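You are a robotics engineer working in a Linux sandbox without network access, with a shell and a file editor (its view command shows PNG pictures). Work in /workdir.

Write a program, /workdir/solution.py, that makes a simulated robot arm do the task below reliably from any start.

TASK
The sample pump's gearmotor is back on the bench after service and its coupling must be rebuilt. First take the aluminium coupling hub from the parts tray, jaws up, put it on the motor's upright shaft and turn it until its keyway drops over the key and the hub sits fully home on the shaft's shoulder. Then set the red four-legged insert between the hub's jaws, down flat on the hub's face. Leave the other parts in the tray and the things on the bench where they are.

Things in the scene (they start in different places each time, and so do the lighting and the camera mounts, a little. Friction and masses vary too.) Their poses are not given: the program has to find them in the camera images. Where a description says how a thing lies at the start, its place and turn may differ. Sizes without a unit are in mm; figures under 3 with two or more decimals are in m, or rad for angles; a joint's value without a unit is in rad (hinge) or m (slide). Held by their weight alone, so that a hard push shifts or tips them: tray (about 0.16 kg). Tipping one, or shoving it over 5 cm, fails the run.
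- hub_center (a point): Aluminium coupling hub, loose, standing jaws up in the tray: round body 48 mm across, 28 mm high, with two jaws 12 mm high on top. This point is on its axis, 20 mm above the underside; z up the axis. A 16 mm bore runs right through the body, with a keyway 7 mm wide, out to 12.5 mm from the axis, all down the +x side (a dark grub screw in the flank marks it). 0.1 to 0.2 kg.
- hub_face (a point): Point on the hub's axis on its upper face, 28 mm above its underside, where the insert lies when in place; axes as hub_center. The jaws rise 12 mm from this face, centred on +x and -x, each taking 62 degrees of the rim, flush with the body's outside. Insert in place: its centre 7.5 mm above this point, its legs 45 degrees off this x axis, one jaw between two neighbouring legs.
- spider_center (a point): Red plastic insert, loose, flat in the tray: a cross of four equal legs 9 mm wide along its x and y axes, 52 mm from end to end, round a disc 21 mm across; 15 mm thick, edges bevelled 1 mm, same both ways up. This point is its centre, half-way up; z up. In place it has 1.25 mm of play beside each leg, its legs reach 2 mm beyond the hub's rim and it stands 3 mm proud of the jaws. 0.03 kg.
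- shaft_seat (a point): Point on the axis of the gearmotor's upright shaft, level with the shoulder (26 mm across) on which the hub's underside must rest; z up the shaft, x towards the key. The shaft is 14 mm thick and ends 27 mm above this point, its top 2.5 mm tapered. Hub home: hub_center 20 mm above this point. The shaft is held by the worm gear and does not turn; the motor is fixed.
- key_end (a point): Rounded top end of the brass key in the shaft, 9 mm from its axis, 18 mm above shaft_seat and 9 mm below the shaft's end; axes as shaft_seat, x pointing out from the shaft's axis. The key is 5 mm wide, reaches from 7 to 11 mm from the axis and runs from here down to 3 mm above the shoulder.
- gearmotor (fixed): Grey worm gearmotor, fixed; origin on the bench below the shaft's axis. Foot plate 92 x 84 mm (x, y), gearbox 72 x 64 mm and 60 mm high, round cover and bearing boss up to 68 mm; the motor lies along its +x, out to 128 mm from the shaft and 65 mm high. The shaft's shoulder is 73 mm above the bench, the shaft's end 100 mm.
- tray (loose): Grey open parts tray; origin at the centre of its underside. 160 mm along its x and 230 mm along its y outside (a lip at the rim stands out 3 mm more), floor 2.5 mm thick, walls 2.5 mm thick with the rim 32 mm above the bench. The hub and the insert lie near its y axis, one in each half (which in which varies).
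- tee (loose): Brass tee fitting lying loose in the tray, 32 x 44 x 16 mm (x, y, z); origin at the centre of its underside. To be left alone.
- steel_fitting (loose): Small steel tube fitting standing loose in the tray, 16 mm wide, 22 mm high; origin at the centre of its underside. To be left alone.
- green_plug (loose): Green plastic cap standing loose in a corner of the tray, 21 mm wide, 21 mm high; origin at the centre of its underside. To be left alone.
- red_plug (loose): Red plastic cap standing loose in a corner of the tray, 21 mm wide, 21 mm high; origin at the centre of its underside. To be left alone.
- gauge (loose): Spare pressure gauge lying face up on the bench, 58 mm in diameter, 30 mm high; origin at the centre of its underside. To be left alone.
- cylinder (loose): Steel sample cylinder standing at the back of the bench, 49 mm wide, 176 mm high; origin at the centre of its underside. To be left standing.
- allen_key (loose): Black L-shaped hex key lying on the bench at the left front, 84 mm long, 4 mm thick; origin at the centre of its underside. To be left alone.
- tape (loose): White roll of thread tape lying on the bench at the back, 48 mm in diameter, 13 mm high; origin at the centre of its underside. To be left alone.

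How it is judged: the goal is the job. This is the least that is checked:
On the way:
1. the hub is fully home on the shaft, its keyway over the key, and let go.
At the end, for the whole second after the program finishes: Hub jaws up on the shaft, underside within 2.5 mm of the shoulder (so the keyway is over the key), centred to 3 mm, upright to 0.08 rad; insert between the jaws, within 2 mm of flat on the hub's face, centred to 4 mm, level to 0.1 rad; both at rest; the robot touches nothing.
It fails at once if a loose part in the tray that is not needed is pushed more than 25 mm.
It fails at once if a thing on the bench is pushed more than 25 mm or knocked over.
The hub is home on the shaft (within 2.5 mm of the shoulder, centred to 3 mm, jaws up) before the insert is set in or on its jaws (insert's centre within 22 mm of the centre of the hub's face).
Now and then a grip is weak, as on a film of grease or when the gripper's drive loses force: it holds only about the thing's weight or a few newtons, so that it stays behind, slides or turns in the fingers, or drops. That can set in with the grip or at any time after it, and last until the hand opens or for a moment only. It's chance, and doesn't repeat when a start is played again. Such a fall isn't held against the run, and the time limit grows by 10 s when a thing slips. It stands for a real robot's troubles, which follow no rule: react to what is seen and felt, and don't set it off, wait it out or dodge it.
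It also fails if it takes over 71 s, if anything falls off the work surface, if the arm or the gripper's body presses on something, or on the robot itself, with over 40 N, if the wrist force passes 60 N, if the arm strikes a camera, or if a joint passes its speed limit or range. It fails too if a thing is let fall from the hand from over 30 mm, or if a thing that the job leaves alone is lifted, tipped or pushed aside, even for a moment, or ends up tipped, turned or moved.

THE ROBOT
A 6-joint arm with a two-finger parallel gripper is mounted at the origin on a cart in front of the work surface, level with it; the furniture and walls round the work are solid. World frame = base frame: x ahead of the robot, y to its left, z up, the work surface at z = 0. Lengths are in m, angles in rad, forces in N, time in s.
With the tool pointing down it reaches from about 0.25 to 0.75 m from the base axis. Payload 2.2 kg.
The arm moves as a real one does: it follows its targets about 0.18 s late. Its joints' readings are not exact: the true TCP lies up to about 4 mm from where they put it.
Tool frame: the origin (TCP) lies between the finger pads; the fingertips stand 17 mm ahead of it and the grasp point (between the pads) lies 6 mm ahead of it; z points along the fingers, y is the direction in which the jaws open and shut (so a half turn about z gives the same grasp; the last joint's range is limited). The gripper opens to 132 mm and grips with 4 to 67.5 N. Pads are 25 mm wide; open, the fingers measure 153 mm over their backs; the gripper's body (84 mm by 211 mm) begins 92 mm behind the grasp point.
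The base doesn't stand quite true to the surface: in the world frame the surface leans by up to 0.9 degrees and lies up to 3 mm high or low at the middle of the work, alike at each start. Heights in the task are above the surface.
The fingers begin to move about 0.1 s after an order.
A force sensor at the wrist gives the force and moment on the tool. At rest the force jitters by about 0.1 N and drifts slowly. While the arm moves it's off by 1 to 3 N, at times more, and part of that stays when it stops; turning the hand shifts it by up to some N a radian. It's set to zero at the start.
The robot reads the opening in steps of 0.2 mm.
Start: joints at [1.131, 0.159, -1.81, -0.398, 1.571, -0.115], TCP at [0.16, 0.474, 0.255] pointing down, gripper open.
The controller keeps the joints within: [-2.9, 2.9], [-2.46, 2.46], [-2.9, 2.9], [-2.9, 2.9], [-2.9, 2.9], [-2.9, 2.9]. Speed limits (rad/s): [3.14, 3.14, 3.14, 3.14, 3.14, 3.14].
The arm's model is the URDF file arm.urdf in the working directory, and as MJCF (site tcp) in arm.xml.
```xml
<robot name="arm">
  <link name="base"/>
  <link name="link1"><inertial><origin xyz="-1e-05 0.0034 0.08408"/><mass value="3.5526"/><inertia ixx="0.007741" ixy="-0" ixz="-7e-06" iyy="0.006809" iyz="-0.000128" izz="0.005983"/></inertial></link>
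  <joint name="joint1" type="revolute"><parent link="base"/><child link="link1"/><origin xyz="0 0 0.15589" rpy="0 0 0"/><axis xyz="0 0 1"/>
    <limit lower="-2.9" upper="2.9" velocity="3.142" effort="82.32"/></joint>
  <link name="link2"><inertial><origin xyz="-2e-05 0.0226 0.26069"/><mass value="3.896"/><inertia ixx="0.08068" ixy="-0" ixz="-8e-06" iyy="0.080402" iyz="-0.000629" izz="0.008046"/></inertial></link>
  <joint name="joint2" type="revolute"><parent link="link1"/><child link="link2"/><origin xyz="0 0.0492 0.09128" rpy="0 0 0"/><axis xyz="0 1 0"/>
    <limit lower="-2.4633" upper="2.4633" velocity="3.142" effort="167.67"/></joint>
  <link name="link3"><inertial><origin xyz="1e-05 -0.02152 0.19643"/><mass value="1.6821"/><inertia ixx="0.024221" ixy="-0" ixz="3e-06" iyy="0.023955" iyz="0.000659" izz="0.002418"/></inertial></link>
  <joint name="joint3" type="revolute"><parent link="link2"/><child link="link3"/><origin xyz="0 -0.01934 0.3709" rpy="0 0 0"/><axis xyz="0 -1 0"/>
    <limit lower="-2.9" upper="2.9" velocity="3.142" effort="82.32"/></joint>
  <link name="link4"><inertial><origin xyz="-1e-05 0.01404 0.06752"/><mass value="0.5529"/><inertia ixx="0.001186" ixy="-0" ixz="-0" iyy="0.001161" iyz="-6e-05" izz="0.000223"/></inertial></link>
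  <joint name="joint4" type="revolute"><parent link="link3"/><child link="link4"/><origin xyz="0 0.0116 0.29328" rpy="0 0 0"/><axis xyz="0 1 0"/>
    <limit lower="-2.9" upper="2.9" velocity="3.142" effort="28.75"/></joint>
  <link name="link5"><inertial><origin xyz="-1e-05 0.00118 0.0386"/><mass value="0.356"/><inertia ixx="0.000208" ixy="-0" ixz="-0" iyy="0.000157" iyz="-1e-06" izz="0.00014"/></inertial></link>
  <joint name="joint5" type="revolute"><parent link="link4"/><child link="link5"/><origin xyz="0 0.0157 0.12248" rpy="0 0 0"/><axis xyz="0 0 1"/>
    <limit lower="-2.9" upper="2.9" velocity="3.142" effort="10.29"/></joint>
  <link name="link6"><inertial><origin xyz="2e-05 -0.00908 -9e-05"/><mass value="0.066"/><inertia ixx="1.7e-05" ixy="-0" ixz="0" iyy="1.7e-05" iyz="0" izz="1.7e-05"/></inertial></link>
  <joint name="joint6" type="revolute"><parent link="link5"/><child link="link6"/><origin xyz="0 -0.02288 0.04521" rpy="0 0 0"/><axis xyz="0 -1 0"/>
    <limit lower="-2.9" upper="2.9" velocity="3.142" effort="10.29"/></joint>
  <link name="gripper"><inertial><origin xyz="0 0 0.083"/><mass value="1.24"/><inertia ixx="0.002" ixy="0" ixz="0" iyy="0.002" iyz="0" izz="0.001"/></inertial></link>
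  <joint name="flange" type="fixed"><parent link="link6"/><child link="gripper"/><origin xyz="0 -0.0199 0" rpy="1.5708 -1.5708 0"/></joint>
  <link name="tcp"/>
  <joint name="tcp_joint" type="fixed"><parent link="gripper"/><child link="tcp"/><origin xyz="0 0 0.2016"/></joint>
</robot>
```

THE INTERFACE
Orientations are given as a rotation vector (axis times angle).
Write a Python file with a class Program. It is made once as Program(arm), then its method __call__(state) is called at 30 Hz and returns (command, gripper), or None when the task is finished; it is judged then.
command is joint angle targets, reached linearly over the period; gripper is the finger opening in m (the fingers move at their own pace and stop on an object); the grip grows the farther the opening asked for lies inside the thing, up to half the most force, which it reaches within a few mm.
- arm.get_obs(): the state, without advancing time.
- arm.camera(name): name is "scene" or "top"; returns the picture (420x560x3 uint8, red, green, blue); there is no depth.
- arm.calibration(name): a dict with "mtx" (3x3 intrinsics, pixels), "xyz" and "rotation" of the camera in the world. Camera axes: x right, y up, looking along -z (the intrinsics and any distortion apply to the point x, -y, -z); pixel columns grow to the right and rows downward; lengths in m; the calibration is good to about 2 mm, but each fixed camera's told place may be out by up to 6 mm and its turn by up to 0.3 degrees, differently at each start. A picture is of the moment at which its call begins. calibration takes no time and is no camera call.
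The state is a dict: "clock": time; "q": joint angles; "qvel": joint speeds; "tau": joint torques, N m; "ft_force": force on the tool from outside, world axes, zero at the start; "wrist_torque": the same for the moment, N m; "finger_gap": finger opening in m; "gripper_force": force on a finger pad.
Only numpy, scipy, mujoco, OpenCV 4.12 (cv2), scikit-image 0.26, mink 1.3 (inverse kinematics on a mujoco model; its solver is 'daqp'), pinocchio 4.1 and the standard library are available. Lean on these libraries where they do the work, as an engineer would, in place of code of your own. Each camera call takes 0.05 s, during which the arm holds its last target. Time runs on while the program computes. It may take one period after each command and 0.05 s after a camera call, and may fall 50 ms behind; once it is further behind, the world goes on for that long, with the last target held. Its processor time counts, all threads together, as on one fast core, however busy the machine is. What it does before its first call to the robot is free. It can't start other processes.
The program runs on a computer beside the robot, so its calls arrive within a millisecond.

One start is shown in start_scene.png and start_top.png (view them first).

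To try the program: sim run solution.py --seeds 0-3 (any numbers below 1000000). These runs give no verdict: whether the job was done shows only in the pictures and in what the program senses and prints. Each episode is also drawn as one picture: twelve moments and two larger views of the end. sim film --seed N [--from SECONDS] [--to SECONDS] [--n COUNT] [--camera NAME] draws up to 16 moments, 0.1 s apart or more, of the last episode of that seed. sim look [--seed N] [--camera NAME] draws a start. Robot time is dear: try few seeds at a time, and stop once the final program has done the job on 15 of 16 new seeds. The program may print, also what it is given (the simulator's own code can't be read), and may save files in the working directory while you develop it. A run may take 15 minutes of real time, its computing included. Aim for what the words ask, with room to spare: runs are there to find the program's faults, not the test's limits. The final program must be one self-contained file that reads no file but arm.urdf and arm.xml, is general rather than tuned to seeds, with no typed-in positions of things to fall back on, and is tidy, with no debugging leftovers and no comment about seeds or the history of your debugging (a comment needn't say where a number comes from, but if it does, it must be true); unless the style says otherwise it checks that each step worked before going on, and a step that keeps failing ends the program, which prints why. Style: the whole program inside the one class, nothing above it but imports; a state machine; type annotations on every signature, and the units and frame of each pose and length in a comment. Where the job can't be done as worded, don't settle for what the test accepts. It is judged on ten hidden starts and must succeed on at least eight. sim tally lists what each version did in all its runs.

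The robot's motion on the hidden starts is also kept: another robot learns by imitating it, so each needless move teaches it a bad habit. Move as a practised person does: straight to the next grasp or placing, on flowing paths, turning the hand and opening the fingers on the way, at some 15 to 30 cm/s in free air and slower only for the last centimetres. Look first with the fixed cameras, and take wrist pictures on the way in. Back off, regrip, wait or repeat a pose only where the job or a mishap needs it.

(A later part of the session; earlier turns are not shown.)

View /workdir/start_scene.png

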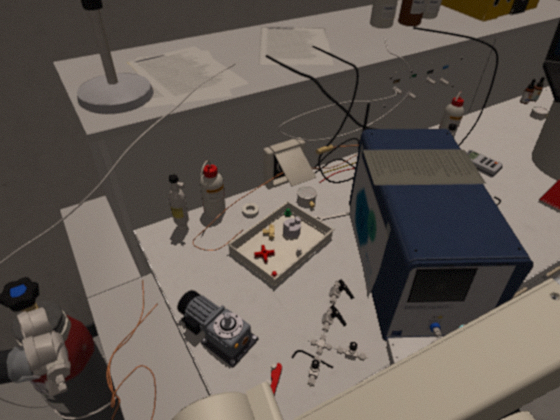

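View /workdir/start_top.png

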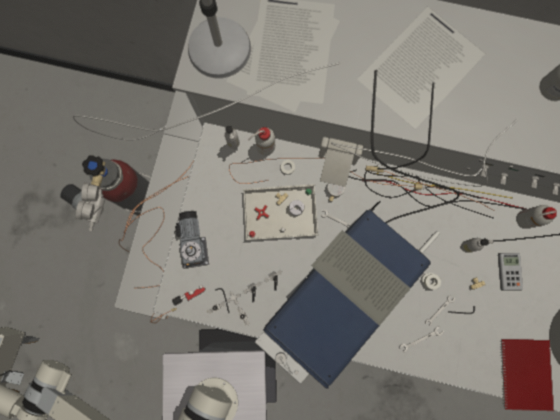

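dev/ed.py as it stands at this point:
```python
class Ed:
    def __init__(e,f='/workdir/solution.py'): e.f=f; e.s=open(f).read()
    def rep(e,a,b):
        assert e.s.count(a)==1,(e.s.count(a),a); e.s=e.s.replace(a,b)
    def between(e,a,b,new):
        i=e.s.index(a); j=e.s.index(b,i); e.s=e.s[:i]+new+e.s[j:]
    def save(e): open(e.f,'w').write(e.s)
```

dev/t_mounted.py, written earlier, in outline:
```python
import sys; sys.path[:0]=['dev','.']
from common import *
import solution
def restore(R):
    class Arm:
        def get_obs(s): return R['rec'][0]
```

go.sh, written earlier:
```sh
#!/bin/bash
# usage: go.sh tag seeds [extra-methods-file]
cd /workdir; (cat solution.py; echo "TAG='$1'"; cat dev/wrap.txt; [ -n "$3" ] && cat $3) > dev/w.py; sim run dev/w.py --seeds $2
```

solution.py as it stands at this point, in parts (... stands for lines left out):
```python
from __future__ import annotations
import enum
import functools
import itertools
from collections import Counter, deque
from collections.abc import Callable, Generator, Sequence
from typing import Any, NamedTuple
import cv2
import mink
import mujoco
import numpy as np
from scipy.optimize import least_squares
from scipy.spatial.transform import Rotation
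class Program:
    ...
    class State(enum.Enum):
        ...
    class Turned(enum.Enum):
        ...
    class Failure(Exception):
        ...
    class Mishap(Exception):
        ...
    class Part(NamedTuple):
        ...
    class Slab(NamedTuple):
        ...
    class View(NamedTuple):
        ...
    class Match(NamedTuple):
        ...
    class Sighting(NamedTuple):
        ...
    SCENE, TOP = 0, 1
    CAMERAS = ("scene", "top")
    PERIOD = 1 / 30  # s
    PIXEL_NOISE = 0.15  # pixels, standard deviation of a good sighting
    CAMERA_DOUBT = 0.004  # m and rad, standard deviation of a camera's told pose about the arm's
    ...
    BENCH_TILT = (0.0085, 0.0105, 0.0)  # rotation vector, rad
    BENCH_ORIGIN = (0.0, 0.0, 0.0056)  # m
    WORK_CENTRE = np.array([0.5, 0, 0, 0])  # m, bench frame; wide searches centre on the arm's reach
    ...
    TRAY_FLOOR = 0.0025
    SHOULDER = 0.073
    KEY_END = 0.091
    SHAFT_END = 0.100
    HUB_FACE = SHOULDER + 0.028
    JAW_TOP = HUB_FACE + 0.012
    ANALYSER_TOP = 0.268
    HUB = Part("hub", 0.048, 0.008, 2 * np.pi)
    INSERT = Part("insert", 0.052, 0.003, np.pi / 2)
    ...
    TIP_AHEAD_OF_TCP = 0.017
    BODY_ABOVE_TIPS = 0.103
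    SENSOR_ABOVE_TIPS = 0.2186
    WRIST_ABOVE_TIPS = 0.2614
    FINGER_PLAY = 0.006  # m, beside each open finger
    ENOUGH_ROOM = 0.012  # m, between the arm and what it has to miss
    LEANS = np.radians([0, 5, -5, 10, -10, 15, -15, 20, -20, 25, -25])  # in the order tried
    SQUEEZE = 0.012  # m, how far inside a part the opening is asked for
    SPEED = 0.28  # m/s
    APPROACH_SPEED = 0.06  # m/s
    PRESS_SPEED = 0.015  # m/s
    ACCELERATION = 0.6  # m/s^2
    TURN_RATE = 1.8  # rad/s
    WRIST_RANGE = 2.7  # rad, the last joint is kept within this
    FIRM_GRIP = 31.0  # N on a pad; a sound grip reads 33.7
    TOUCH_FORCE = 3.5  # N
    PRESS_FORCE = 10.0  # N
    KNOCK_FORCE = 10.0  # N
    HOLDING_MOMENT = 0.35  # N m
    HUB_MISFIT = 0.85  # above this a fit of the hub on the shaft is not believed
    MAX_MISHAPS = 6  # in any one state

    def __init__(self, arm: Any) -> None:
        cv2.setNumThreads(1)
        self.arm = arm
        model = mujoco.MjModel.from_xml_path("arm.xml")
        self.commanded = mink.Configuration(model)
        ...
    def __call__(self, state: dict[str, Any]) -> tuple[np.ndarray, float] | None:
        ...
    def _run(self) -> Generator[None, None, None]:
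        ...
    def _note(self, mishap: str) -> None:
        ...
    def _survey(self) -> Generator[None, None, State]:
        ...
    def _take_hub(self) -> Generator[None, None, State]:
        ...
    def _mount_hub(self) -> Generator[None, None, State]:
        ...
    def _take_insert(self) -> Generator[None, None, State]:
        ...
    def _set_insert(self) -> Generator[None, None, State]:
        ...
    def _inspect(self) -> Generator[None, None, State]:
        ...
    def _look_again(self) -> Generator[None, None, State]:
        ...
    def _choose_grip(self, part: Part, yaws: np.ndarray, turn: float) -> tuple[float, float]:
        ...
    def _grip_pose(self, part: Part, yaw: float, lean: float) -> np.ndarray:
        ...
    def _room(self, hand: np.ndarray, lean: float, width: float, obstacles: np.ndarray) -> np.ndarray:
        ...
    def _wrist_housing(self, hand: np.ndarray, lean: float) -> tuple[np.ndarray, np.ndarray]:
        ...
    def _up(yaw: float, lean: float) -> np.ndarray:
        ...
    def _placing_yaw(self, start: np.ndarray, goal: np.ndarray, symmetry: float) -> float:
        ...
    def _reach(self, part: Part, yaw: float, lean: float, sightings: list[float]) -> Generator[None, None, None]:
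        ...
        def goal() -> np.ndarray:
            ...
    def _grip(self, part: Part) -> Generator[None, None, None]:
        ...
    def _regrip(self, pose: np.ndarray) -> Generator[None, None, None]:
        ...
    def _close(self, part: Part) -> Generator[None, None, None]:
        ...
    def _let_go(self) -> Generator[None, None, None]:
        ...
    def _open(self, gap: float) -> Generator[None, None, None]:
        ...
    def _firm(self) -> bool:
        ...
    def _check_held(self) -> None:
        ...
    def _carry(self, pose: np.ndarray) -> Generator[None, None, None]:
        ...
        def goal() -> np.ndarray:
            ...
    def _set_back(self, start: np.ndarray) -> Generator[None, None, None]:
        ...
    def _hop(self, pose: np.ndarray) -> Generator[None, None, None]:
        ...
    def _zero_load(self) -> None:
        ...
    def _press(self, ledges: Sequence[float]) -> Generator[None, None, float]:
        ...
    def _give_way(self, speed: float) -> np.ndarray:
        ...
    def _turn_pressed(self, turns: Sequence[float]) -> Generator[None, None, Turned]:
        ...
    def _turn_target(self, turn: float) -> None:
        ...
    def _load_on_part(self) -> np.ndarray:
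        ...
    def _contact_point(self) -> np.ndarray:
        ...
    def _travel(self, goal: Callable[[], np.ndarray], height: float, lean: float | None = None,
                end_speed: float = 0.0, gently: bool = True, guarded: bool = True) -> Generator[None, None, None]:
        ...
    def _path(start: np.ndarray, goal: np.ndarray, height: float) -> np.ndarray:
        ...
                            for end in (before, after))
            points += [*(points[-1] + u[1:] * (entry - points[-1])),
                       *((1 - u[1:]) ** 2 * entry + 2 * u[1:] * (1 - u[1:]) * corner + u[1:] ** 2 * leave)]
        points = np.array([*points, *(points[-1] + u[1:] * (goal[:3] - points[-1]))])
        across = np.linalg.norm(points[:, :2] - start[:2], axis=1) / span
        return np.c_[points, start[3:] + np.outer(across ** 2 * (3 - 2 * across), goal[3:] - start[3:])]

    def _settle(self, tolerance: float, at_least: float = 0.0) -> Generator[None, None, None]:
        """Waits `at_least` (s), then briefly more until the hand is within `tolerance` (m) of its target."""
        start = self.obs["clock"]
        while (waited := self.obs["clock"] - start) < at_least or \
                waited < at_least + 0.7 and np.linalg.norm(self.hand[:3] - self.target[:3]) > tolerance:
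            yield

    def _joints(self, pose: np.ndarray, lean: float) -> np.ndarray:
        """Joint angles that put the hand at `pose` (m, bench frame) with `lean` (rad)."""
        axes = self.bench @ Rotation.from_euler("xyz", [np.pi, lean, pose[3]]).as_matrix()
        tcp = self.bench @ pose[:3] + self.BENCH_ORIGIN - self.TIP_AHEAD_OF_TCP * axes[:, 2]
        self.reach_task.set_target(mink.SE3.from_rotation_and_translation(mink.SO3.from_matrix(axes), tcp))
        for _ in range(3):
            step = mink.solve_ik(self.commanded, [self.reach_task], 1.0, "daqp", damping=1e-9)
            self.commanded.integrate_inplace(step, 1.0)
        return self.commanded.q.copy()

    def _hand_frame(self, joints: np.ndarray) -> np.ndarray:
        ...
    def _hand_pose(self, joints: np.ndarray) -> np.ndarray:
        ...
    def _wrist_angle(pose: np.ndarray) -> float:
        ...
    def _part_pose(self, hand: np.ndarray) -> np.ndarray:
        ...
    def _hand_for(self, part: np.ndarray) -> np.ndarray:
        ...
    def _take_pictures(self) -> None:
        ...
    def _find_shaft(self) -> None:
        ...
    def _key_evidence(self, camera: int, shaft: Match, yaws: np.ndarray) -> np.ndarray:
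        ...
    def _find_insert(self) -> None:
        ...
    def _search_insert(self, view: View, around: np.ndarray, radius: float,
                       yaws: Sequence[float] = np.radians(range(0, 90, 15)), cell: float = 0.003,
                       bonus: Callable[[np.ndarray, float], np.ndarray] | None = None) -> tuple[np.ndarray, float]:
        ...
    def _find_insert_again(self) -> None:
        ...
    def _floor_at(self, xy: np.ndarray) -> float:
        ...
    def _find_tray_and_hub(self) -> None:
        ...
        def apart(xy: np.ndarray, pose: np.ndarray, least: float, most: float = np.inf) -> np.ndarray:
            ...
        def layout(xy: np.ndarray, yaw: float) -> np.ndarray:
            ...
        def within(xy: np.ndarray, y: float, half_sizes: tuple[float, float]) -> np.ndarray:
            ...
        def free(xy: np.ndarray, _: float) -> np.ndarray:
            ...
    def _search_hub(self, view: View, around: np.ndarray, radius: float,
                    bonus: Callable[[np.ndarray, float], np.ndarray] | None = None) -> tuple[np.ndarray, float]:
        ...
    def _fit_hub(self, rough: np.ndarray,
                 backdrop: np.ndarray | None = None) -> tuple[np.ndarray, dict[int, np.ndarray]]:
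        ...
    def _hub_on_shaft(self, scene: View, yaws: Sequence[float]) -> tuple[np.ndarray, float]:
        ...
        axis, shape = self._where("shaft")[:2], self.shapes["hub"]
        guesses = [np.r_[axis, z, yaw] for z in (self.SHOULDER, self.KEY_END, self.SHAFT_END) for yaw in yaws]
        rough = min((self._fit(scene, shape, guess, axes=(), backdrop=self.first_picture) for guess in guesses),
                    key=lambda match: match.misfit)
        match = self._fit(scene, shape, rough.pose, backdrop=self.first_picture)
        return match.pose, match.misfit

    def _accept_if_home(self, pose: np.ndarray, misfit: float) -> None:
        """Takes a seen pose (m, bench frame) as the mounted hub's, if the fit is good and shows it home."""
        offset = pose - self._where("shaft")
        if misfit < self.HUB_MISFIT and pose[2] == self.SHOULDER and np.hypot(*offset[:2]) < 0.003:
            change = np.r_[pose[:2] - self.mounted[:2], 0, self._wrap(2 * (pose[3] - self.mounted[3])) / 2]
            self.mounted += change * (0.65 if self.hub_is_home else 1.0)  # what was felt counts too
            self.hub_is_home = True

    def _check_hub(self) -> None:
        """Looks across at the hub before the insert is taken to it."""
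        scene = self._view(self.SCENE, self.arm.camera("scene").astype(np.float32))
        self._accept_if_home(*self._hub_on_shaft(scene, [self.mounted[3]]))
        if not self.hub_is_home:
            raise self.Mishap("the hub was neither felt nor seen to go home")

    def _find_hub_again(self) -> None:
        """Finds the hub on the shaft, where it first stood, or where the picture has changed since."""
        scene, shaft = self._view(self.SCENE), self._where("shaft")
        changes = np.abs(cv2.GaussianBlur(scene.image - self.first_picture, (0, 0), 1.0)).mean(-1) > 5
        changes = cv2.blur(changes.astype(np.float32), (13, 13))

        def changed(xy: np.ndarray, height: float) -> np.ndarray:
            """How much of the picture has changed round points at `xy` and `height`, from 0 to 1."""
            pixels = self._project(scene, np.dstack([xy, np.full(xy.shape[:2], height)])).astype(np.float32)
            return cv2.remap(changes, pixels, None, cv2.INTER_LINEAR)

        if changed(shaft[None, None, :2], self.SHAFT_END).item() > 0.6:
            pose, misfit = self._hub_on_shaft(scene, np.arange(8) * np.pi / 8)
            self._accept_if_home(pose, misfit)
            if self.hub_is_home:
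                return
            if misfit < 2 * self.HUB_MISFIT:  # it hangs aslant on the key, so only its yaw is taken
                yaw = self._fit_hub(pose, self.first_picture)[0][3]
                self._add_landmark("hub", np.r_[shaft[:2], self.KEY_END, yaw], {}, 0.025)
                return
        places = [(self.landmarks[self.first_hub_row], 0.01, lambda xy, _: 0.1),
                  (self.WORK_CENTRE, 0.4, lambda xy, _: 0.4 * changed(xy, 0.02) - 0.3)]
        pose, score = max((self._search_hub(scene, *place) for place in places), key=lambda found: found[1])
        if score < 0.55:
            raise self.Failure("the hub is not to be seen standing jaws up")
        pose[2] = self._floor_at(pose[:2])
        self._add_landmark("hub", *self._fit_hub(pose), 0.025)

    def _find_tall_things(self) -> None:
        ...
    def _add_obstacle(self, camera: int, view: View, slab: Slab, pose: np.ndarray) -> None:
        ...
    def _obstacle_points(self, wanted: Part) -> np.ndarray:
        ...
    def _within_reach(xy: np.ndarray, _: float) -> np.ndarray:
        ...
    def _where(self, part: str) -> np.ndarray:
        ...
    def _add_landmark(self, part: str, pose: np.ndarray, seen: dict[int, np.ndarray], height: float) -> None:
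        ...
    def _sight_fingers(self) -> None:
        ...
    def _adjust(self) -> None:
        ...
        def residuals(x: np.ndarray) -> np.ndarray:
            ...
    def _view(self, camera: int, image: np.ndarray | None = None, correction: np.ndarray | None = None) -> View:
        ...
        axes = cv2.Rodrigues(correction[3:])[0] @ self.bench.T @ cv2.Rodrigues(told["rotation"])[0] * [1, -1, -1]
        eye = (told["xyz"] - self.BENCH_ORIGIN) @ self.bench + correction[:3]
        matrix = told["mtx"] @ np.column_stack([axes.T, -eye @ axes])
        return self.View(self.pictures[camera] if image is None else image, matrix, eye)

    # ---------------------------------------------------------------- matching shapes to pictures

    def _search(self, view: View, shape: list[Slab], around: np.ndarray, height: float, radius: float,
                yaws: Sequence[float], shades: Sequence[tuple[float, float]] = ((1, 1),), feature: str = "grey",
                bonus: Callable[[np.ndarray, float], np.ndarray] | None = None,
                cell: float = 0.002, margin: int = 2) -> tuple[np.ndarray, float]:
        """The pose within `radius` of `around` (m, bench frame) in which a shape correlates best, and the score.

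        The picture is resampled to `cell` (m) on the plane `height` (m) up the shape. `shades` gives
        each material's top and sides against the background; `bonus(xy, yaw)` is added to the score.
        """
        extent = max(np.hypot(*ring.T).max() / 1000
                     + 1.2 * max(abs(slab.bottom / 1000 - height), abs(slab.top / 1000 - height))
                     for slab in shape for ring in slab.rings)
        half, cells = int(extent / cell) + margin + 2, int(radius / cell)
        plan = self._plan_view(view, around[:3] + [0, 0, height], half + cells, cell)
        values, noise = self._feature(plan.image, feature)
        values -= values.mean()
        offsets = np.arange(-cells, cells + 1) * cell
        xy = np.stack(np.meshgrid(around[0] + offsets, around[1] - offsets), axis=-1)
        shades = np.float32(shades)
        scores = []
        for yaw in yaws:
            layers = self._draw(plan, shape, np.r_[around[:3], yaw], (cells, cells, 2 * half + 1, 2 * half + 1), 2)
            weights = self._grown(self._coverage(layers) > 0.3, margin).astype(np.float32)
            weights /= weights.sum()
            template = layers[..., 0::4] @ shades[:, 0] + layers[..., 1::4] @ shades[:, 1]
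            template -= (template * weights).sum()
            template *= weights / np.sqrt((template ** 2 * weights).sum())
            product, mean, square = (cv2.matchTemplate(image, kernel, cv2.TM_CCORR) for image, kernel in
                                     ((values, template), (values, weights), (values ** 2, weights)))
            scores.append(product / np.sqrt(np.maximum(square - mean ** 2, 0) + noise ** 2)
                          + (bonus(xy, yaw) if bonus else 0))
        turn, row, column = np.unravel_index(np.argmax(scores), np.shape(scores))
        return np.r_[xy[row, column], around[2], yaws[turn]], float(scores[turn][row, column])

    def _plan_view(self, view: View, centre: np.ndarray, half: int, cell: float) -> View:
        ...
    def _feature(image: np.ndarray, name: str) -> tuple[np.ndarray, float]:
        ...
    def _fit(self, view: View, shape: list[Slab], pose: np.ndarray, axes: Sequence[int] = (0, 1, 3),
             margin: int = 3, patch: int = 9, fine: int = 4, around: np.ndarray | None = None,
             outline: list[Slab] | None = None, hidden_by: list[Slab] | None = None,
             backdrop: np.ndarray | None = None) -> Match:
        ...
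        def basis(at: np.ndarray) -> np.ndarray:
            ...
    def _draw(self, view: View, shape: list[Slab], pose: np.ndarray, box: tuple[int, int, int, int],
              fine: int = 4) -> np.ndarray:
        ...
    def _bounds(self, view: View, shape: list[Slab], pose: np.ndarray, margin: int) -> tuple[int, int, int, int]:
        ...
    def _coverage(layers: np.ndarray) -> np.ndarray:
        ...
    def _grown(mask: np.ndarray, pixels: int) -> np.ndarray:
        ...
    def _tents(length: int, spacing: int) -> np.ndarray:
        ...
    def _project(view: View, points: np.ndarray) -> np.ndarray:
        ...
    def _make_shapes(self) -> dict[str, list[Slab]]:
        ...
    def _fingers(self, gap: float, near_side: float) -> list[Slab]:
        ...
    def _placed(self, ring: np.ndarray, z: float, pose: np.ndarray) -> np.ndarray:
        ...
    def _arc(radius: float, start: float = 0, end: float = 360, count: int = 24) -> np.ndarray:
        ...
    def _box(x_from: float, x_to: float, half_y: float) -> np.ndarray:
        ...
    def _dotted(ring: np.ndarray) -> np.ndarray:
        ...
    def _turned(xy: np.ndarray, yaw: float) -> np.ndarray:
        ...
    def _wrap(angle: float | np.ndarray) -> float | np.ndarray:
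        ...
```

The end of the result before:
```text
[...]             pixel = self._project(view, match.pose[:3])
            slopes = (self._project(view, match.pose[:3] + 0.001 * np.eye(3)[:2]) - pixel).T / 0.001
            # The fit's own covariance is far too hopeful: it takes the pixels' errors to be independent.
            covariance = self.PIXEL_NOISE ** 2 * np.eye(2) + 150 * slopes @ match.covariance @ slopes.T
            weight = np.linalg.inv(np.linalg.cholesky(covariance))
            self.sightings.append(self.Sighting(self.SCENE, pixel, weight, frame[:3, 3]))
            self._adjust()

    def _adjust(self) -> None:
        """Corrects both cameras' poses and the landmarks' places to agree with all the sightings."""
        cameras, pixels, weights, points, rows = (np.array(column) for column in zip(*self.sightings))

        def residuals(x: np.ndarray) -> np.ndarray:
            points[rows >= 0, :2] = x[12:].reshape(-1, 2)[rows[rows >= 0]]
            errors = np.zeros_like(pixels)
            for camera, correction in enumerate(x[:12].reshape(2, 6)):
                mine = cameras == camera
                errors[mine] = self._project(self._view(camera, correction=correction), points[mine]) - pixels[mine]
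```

```bash
cd /workdir && cat > /tmp/e.py <<'EOF'
import sys; sys.path.insert(0,'dev')
from ed import Ed
e=Ed()
e.between("    def _settle(","    def _joints(",'''    def _settle(self, tolerance: float) -> Generator[None, None, None]:
        """Waits, though not for long, until the hand is within `tolerance` (m) of its target."""
        deadline = self.obs["clock"] + 0.7
        while self.obs["clock"] < deadline and np.linalg.norm(self.hand[:3] - self.target[:3]) > tolerance:
            yield

''')
e.between("    def _accept_if_home(","            change = np.r_",'''    def _accept_if_home(self, pose: np.ndarray) -> None:
        """Takes a seen pose (m, bench frame) as the mounted hub's, if it shows the hub home."""
        if pose[2] == self.SHOULDER and np.linalg.norm(pose[:2] - self._where("shaft")[:2]) < 0.003:
''')
e.rep("""        self._accept_if_home(*self._hub_on_shaft(scene, [self.mounted[3]]))
""","""        pose, misfit = self._hub_on_shaft(scene, [self.mounted[3]])
        if misfit < self.CLEAR_MISFIT:
            self._accept_if_home(pose)
""")
e.between("            self._accept_if_home(pose, misfit)\n","        places = [(","""            if misfit < self.WORST_MISFIT:
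                self._accept_if_home(pose)
                if not self.hub_is_home:  # it hangs aslant on the key, so only its yaw is taken
                    yaw = self._fit_hub(pose, self.first_picture)[0][3]
                    self._add_landmark("hub", np.r_[shaft[:2], self.KEY_END, yaw], {}, 0.025)
                return
""")
e.rep("""    HUB_MISFIT = 0.85  # above this a fit of the hub on the shaft is not believed
""","""    CLEAR_MISFIT = 0.85  # below this a fit of the hub on the shaft leaves no doubt
    WORST_MISFIT = 1.7  # above this it is not the hub that is seen there
""")
e.rep('''round points at `xy` and `height`, from 0 to 1."""''','''round `xy` and `height` (m, bench frame), from 0 to 1."""''')
e.save()
w=Ed('/workdir/dev/wrap.txt')
w.between("    def _accept_if_home(","    def _search(","""    def _hub_on_shaft(s,*a):
        p,m=super()._hub_on_shaft(*a)
        print('  hub seen z=%.0f'%(p[2]*1e3),((p-s._where('shaft'))[:2]*1e3).round(1),'yaw %.1f'%np.degrees(s._wrap(2*(p[3]-s.mounted[3]))/2),'misfit %.2f'%m); return p,m
""")
w.save()
EOF
python /tmp/e.py; awk 'length>120{print FILENAME": "FNR": "length}' solution.py; grep -n "HUB_MISFIT\|at_least" solution.py; OMP_NUM_THREADS=1 python - <<'EOF'
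import sys; sys.path[:0]=['dev','.']
from t_mounted import *
class Arm:
    def __init__(s,d): s.d=d
    def get_obs(s): return s.d['st']
    def camera(s,n): return s.d[n][0]
    def calibration(s,n): return s.d[n+'_cal']
for i,d in enumerate(load()):
    P=solution.Program(Arm(d)); sc=[]; o=P._search; ev=[]; k=P._key_evidence
    def srch(*a,**kw):
        r=o(*a,**kw); sc.append(r[1]); return r
    def ke(*a):
        r=k(*a); ev.append(r); return r
    P._search=srch; P._key_evidence=ke; next(P._survey())
    b=ev[0].argmax(); rest=np.roll(ev[0],-b)[3:-2].max()
    print(i,'shaft %.2f ins %.2f hub %.2f'%(sc[0],sc[3],sc[9]),'key top %.0f next %.0f total %.0f'%(ev[0].max(),rest,(ev[1]+ev[2]).max()),'yaw %.0f'%np.degrees(P._where('shaft')[3]))
# recovery paths on recorded pictures
for f,t in (('data/run_f_0.08365.pkl',12),('data/run_f_0.08365.pkl',31),('data/run_g_0.09509.pkl',15)):
    R=pickle.load(open(f,'rb'))
    class A:
        def get_obs(s): return R['rec'][0]
        def calibration(s,n): return R['cal'][n=='top']
        def camera(s,n): return R['shots'][n=='top'][2]
    P=solution.Program(A()); next(P._survey()); j=[i for i,s in enumerate(R['shots']) if s[0]=='top' and s[1]['clock']>t][0]
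    P.pictures=[R['shots'][j-1][2].astype(np.float32),R['shots'][j][2].astype(np.float32)]; P._find_hub_again(); P._find_insert_again(); print(P.hub_is_home,P._where('hub')*1e3,P.mounted*1e3,P._where('insert')*1e3)
EOF
```

```text
0 shaft 0.76 ins 0.82 hub 0.88 key top 6754 next 0 total 7039 yaw -43
1 shaft 0.78 ins 0.82 hub 0.93 key top 2880 next 0 total 3065 yaw 3
2 shaft 0.60 ins 0.81 hub 0.60 key top 1040 next 1 total 3385 yaw -72
3 shaft 0.77 ins 0.83 hub 0.85 key top 1438 next 0 total 3115 yaw 17
4 shaft 0.77 ins 0.79 hub 0.91 key top 3007 next 3 total 3111 yaw -57
5 shaft 0.77 ins 0.82 hub 0.87 key top 1253 next 2 total 2520 yaw -66
6 shaft 0.74 ins 0.74 hub 0.87 key top 1787 next 3 total 1861 yaw 0
7 shaft 0.79 ins 0.81 hub 0.91 key top 991 next 1 total 7710 yaw 29
8 shaft 0.77 ins 0.78 hub 0.89 key top 877 next 22 total 1514 yaw -8
9 shaft 0.72 ins 0.80 hub 0.91 key top 836 next 1 total 7182 yaw 63
10 shaft 0.80 ins 0.83 hub 0.90 key top 1049 next 0 total 6995 yaw 34
11 shaft 0.62 ins 0.88 hub 0.66 key top 924 next 1 total 1105 yaw -66
12 shaft 0.79 ins 0.81 hub 0.91 key top 3412 next 5 total 3608 yaw -60
13 shaft 0.76 ins 0.82 hub 0.84 key top 3978 next 5 total 7073 yaw -72
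14 shaft 0.77 ins 0.83 hub 0.85 key top 1716 next 0 total 6607 yaw 37
15 shaft 0.74 ins 0.77 hub 0.87 key top 2063 next 7 total 2228 yaw -31
16 shaft 0.76 ins 0.80 hub 0.86 key top 254 next 1 total 7015 yaw 40
17 shaft 0.73 ins 0.83 hub 0.88 key top 360 next 0 total 3875 yaw 2
18 shaft 0.73 ins 0.79 hub 0.88 key top 5209 next 70 total 6708 yaw -3
19 shaft 0.81 ins 0.76 hub 0.92 key top 1272 next 15 total 1331 yaw -6
False [  626.81  -225.85     2.5  -1847.45] [ 0.  0. 73.  0.] [ 571.77 -130.5     2.5   866.24]
False [ 548.75   39.44   91.   1780.02] [ 0.  0. 73.  0.] [ 571.79 -130.66    2.5   865.91]
True [  557.41  -128.18     2.5  -2377.91] [537.18  -9.71  73.   178.91] [ 564.88 -256.35    2.5  1371.13]
```

```bash
cd /workdir && md5sum solution.py && sim run solution.py --seeds 100-103
```

```text
39f6557754715b018dcc084458cc32ab  solution.py
seed 100: ran (18.66 s, 0.62 s of it while the program computed)
  peaks (forces smoothed over 0.04 s; joint_speed as a share of its limit): {'wrist_N': 9.06, 'joint_speed': 0.59}
  printed:
    17.3 s: the hub is home and the insert lies in its jaws
seed 101: stopped at 25.33 s: joint 3 passed its speed limit (25.33 s, 1.02 s of it while the program computed)
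  peaks (forces smoothed over 0.04 s; joint_speed as a share of its limit): {'wrist_N': 24.57, 'joint_speed': 1.12}
  printed:
    9.9 s: MOUNT_HUB: the keyway missed the key
    18.8 s: TAKE_INSERT: the hub was neither felt nor seen to go home
    25.2 s: TAKE_HUB: the hand ran into something
seed 102: ran (26.75 s, 0.68 s of it while the program computed)
  peaks (forces smoothed over 0.04 s; joint_speed as a share of its limit): {'wrist_N': 20.18, 'joint_speed': 0.4}
  printed:
    9.4 s: MOUNT_HUB: the keyway missed the key
    25.4 s: the hub is home and the insert lies in its jaws
seed 103: ran (20.15 s, 0.65 s of it while the program computed)
  peaks (forces smoothed over 0.04 s; joint_speed as a share of its limit): {'wrist_N': 7.66, 'joint_speed': 0.5}
  printed:
    13.5 s: SET_INSERT: the grip weakens at the lift
    18.8 s: the hub is home and the insert lies in its jaws
seed 100 drawn, picture: /workdir/pics/film_55_100.png
seed 101 drawn, picture: /workdir/pics/film_55_101.png
seed 102 drawn, picture: /workdir/pics/film_55_102.png
seed 103 drawn, picture: /workdir/pics/film_55_103.png
4 run
```

View /workdir/pics/film_55_101.png

```bash
cd /workdir && cat > dev/f4.txt <<'EOF'
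    def _turn_pressed(s,t):
        r=yield from super()._turn_pressed(t); print('  %.1f turned'%s.obs['clock'],np.round(t,2),r); return r
    def _inspect(s):
        return s.State.DONE; yield
    def _take_insert(s):
        yield from s._travel(lambda:s.hand*0+s.up,s.up[2],gently=False); yield from s._settle(.01)
        return s.State.DONE
    def _let_go(s):
        yield from super()._let_go(); s.up=s.target+[0,0,.13,0]
EOF
dev/go.sh k 101,102 dev/f4.txt
```

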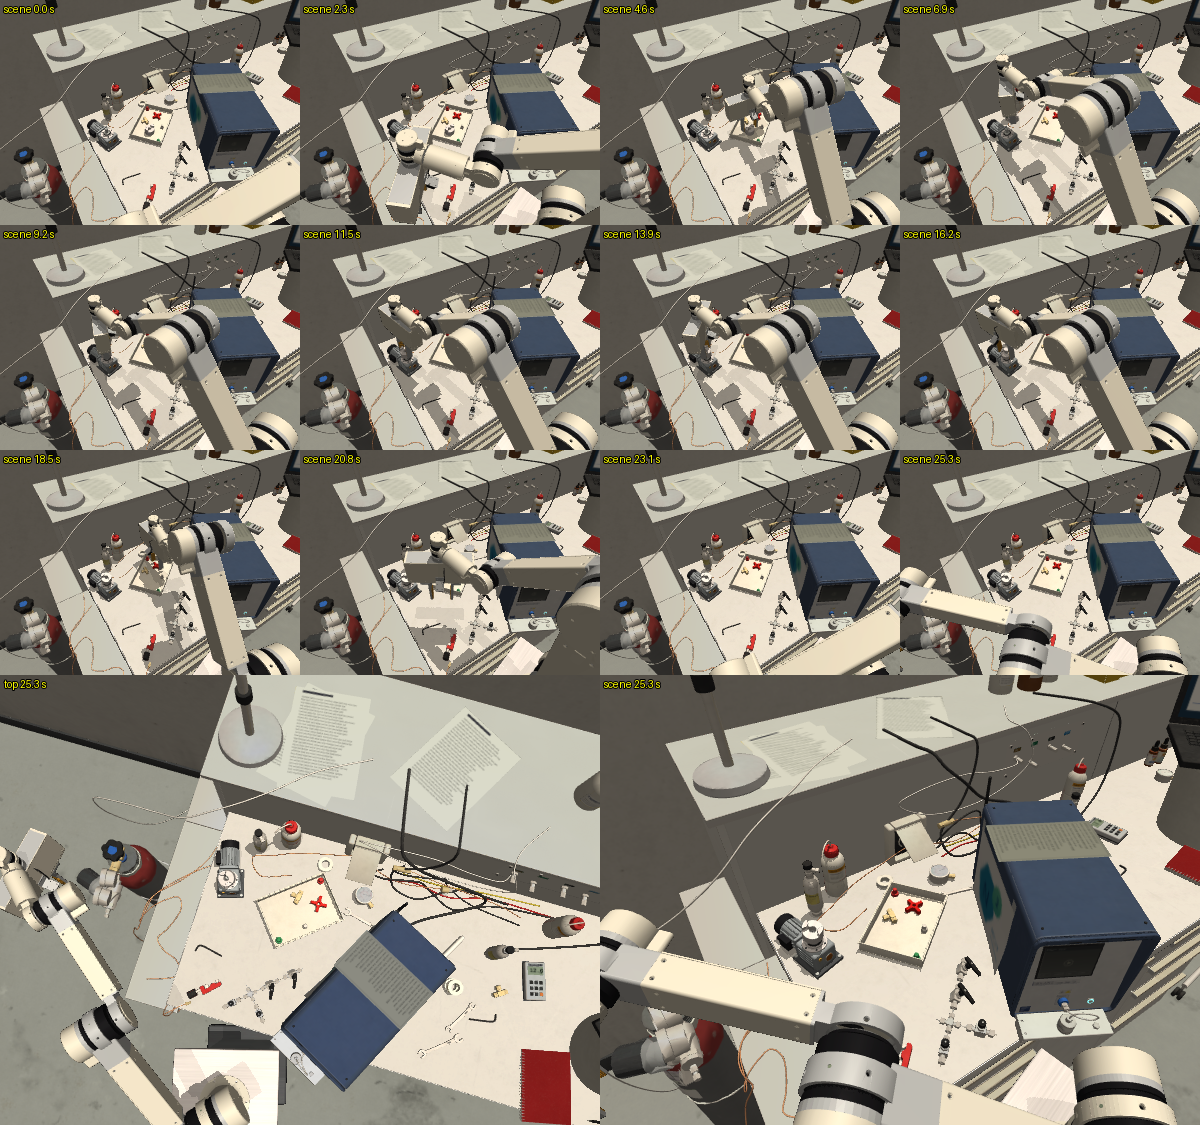

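```text
seed 101: ran (18.49 s, 0.66 s of it while the program computed)
  peaks (forces smoothed over 0.04 s; joint_speed as a share of its limit): {'wrist_N': 22.8, 'joint_speed': 0.48}
  printed:
    data/run_k_0.08975.pkl
      grip hub [-20.   0.] [ 0.561 -0.163  0.002]
      10.0 stall z=89.5 dxy=[ 0.  -0.1] dyaw=-0.0 load=[-7.33 -2.2  15.49 -0.16 -0.05  0.02] e=-0.1
    10.0 s: MOUNT_HUB: the keyway missed the key
      16.0 turned [ 0.55 -0.55 -3.69] Turned.HELD
    17.1 s: the hub is home and the insert lies in its jaws
seed 102: ran (19.87 s, 0.68 s of it while the program computed)
  peaks (forces smoothed over 0.04 s; joint_speed as a share of its limit): {'wrist_N': 17.76, 'joint_speed': 0.4}
  printed:
    data/run_k_0.08273.pkl
      grip hub [-40.   0.] [ 0.556 -0.061  0.002]
      9.4 stall z=89.4 dxy=[ 0.1 -0. ] dyaw=-0.0 load=[-3.680e+00  1.900e-01  1.424e+01 -1.000e-02 -1.500e-01 -2.000e-02] e=-0.4
    9.4 s: MOUNT_HUB: the keyway missed the key
      16.1 turned [-0.55  0.55  3.69] Turned.DROPPED
      17.3 stall z=72.9 dxy=[ 0.1 -0. ] dyaw=-0.0 load=[-0.7   4.33  5.81  0.1  -0.27  0.05] e=-0.4
    18.5 s: the hub is home and the insert lies in its jaws
seed 101 drawn, picture: /workdir/pics/film_57_101.png
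seed 102 drawn, picture: /workdir/pics/film_57_102.png
2 run
```

```bash
cd /workdir && cat dev/t_flip.py | head -40; cat dev/grab.py; OMP_NUM_THREADS=1 python - <<'EOF'
import sys; sys.path[:0]=['dev','.']
from t_mounted import *
T=[]
for f in ('data/run_k_0.08975.pkl','data/run_k_0.08273.pkl','data/run_h_0.09256.pkl'):
    R=pickle.load(open(f,'rb')); P=restore(R); h=R['lm'][2]; print(f,np.degrees(h[3]),'view dir',np.degrees(np.arctan2(*(P._view(0).eye-h[:3])[1::-1])))
    P.sightings=[P.Sighting(*s) for s in R['sight']]
    if len(P.sightings[0].weight.shape):
        for k in range(3):
            if k==0: P._add_landmark('hub',np.r_[P._where('shaft')[:2],.091,0],{},.025)
            else: P.corrections[0,0]+=.0003*k; P._adjust()
            print('  free landmark',P._where('hub')[:2])
    P=restore(R); row=[]
    for n,o,im,c in R['shots'][:6]:
        v=P._view(int(n=='top')); u,w=P._project(v,h[:3]+[0,0,.02]).round().astype(int); H=22 if n=='scene' else 14
        x=im[w-H:w+H,u-H:u+H].astype(float); x=cv2.resize(np.clip((x-x.min())*255/(x.max()-x.min()),0,255).astype(np.uint8),(320,320),interpolation=cv2.INTER_CUBIC)
        q=(P._project(v,P._placed(np.array([[30.,0]]),28,h))[0]-[u-H-.5,w-H-.5])*160/H; cv2.circle(x,q.astype(int),4,(255,0,0),-1); row.append(x)
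    T.append(np.hstack(row))
cv2.imwrite('/tmp/a.png',np.vstack(T)[...,::-1])
EOF
```

View /tmp/a.png

```text
import sys; sys.path[:0]=['dev','.']
from t_sh import *
T=[]
for i in (14,3,13):
    P,rough=prep(i); V=[P._view(0),P._view(1)]; H=P.shapes['hub']; rough=P._fit(V[0],H,rough).pose; row=[]
    for v in V:
        M=[P._fit(v,H,rough+[0,0,0,a],around=rough) for a in (0,np.pi)]; u,w,a,b=M[0].box; im=v.image[w:w+b,u:u+a]; g=255/im.max(); ims=[im]
        for m in M: pr=im*0; pr[m.mask]=m.drawn; ims.append(pr)
        row+=[cv2.resize(np.clip(x*g,0,255).astype(np.uint8),(310,310),interpolation=cv2.INTER_NEAREST) for x in ims]; print(i,[np.degrees(m.pose[3]).round() for m in M])
    T.append(np.hstack(row))
cv2.imwrite('/tmp/a.png',np.vstack(T)[...,::-1])
import numpy as np, pickle, time, os
class Program:
    def __init__(s, arm):
        s.arm=arm
    def __call__(s, st):
        d={'st':st}
        for n in ['scene','top']:
            d[n]=[s.arm.camera(n) for _ in range(3)]
            d[n+'_cal']=s.arm.calibration(n)
        k=len(os.listdir('data'))
        pickle.dump(d,open(f'data/g_{time.time():.3f}.pkl','wb'))
        return None
data/run_k_0.08975.pkl -94.99762198712293 view dir 132.85399504187436
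  free landmark [0.66 0.01]
  free landmark [0.66 0.01]
  free landmark [0.66 0.01]
data/run_k_0.08273.pkl 30.286931477182232 view dir 139.61846364671803
  free landmark [0.45 0.08]
  free landmark [0.45 0.08]
  free landmark [0.45 0.08]
data/run_h_0.09256.pkl -150.71772022241007 view dir 135.41731808964565
  free landmark [0.6  0.03]
  free landmark [0.6  0.03]
  free landmark [0.6  0.03]
```

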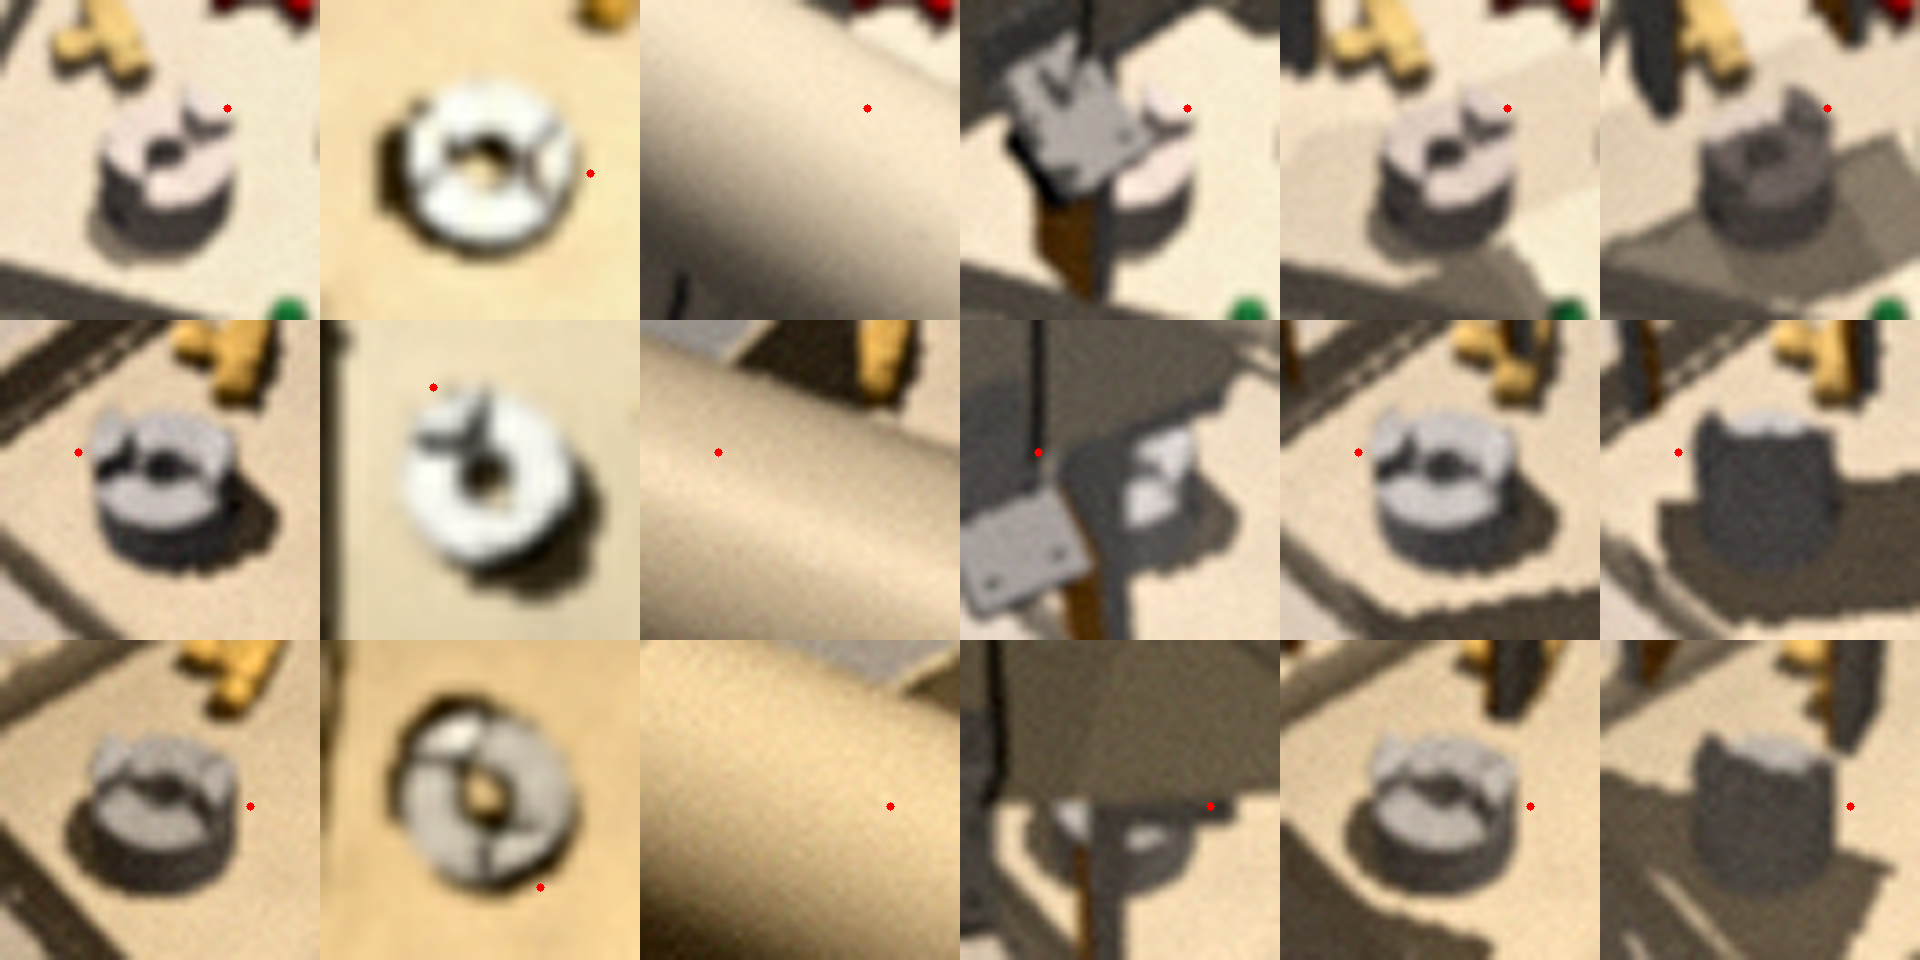

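```bash
cd /workdir && cat > dev/grab2.py <<'EOF'
import pickle, time
class Program:
    def __init__(s, arm): s.arm=arm
    def __call__(s, st):
        d={'st':st}
        for n in ['scene','top']:
            d[n]=[s.arm.camera(n)]; d[n+'_cal']=s.arm.calibration(n)
        pickle.dump(d,open(f'data/g_{time.time():.3f}.pkl','wb'))
EOF
sim run dev/grab2.py --seeds 20-55 2>&1 | tail -2; ls data/g_* | wc -l
OMP_NUM_THREADS=1 python - <<'EOF'
import sys; sys.path[:0]=['dev','.']
from t_mounted import *
rng=np.random.default_rng(0)
R=pickle.load(open('data/run_k_0.08975.pkl','rb')); worst=[]
for k in range(60):
    P=restore(R); P.corrections=P.corrections.copy(); S=[P.Sighting(*s) for s in R['sight']]; P.sightings=list(S)
    P._add_landmark('hub',np.r_[P._where('shaft')[:2],.091,0],{},.025); h=P._where('hub')
    p=P._where('insert')+[*rng.normal(0,3e-4,2),0,0]; P._add_landmark('insert',p,{1:p},.015)
    s=S[-4]; P.sightings.append(s._replace(pixel=s.pixel+rng.normal(0,.3,2))); P._adjust(); worst.append(np.linalg.norm((P._where('hub')-h)[:2]))
print(np.sort(worst)[::-1][:12])
EOF
```

```text
  peaks (forces smoothed over 0.04 s; joint_speed as a share of its limit): {'wrist_N': 0.02, 'joint_speed': 0.0}
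36 run
56
Traceback (most recent call last):
  File "<stdin>", line 8, in <module>
  File "/workdir/solution.py", line 941, in _where
    return self.landmarks[self.rows[part]].copy()
           ~~~~~~~~~~~~~~^^^^^^^^^^^^^^^^^
IndexError: index 4 is out of bounds for axis 0 with size 4
```

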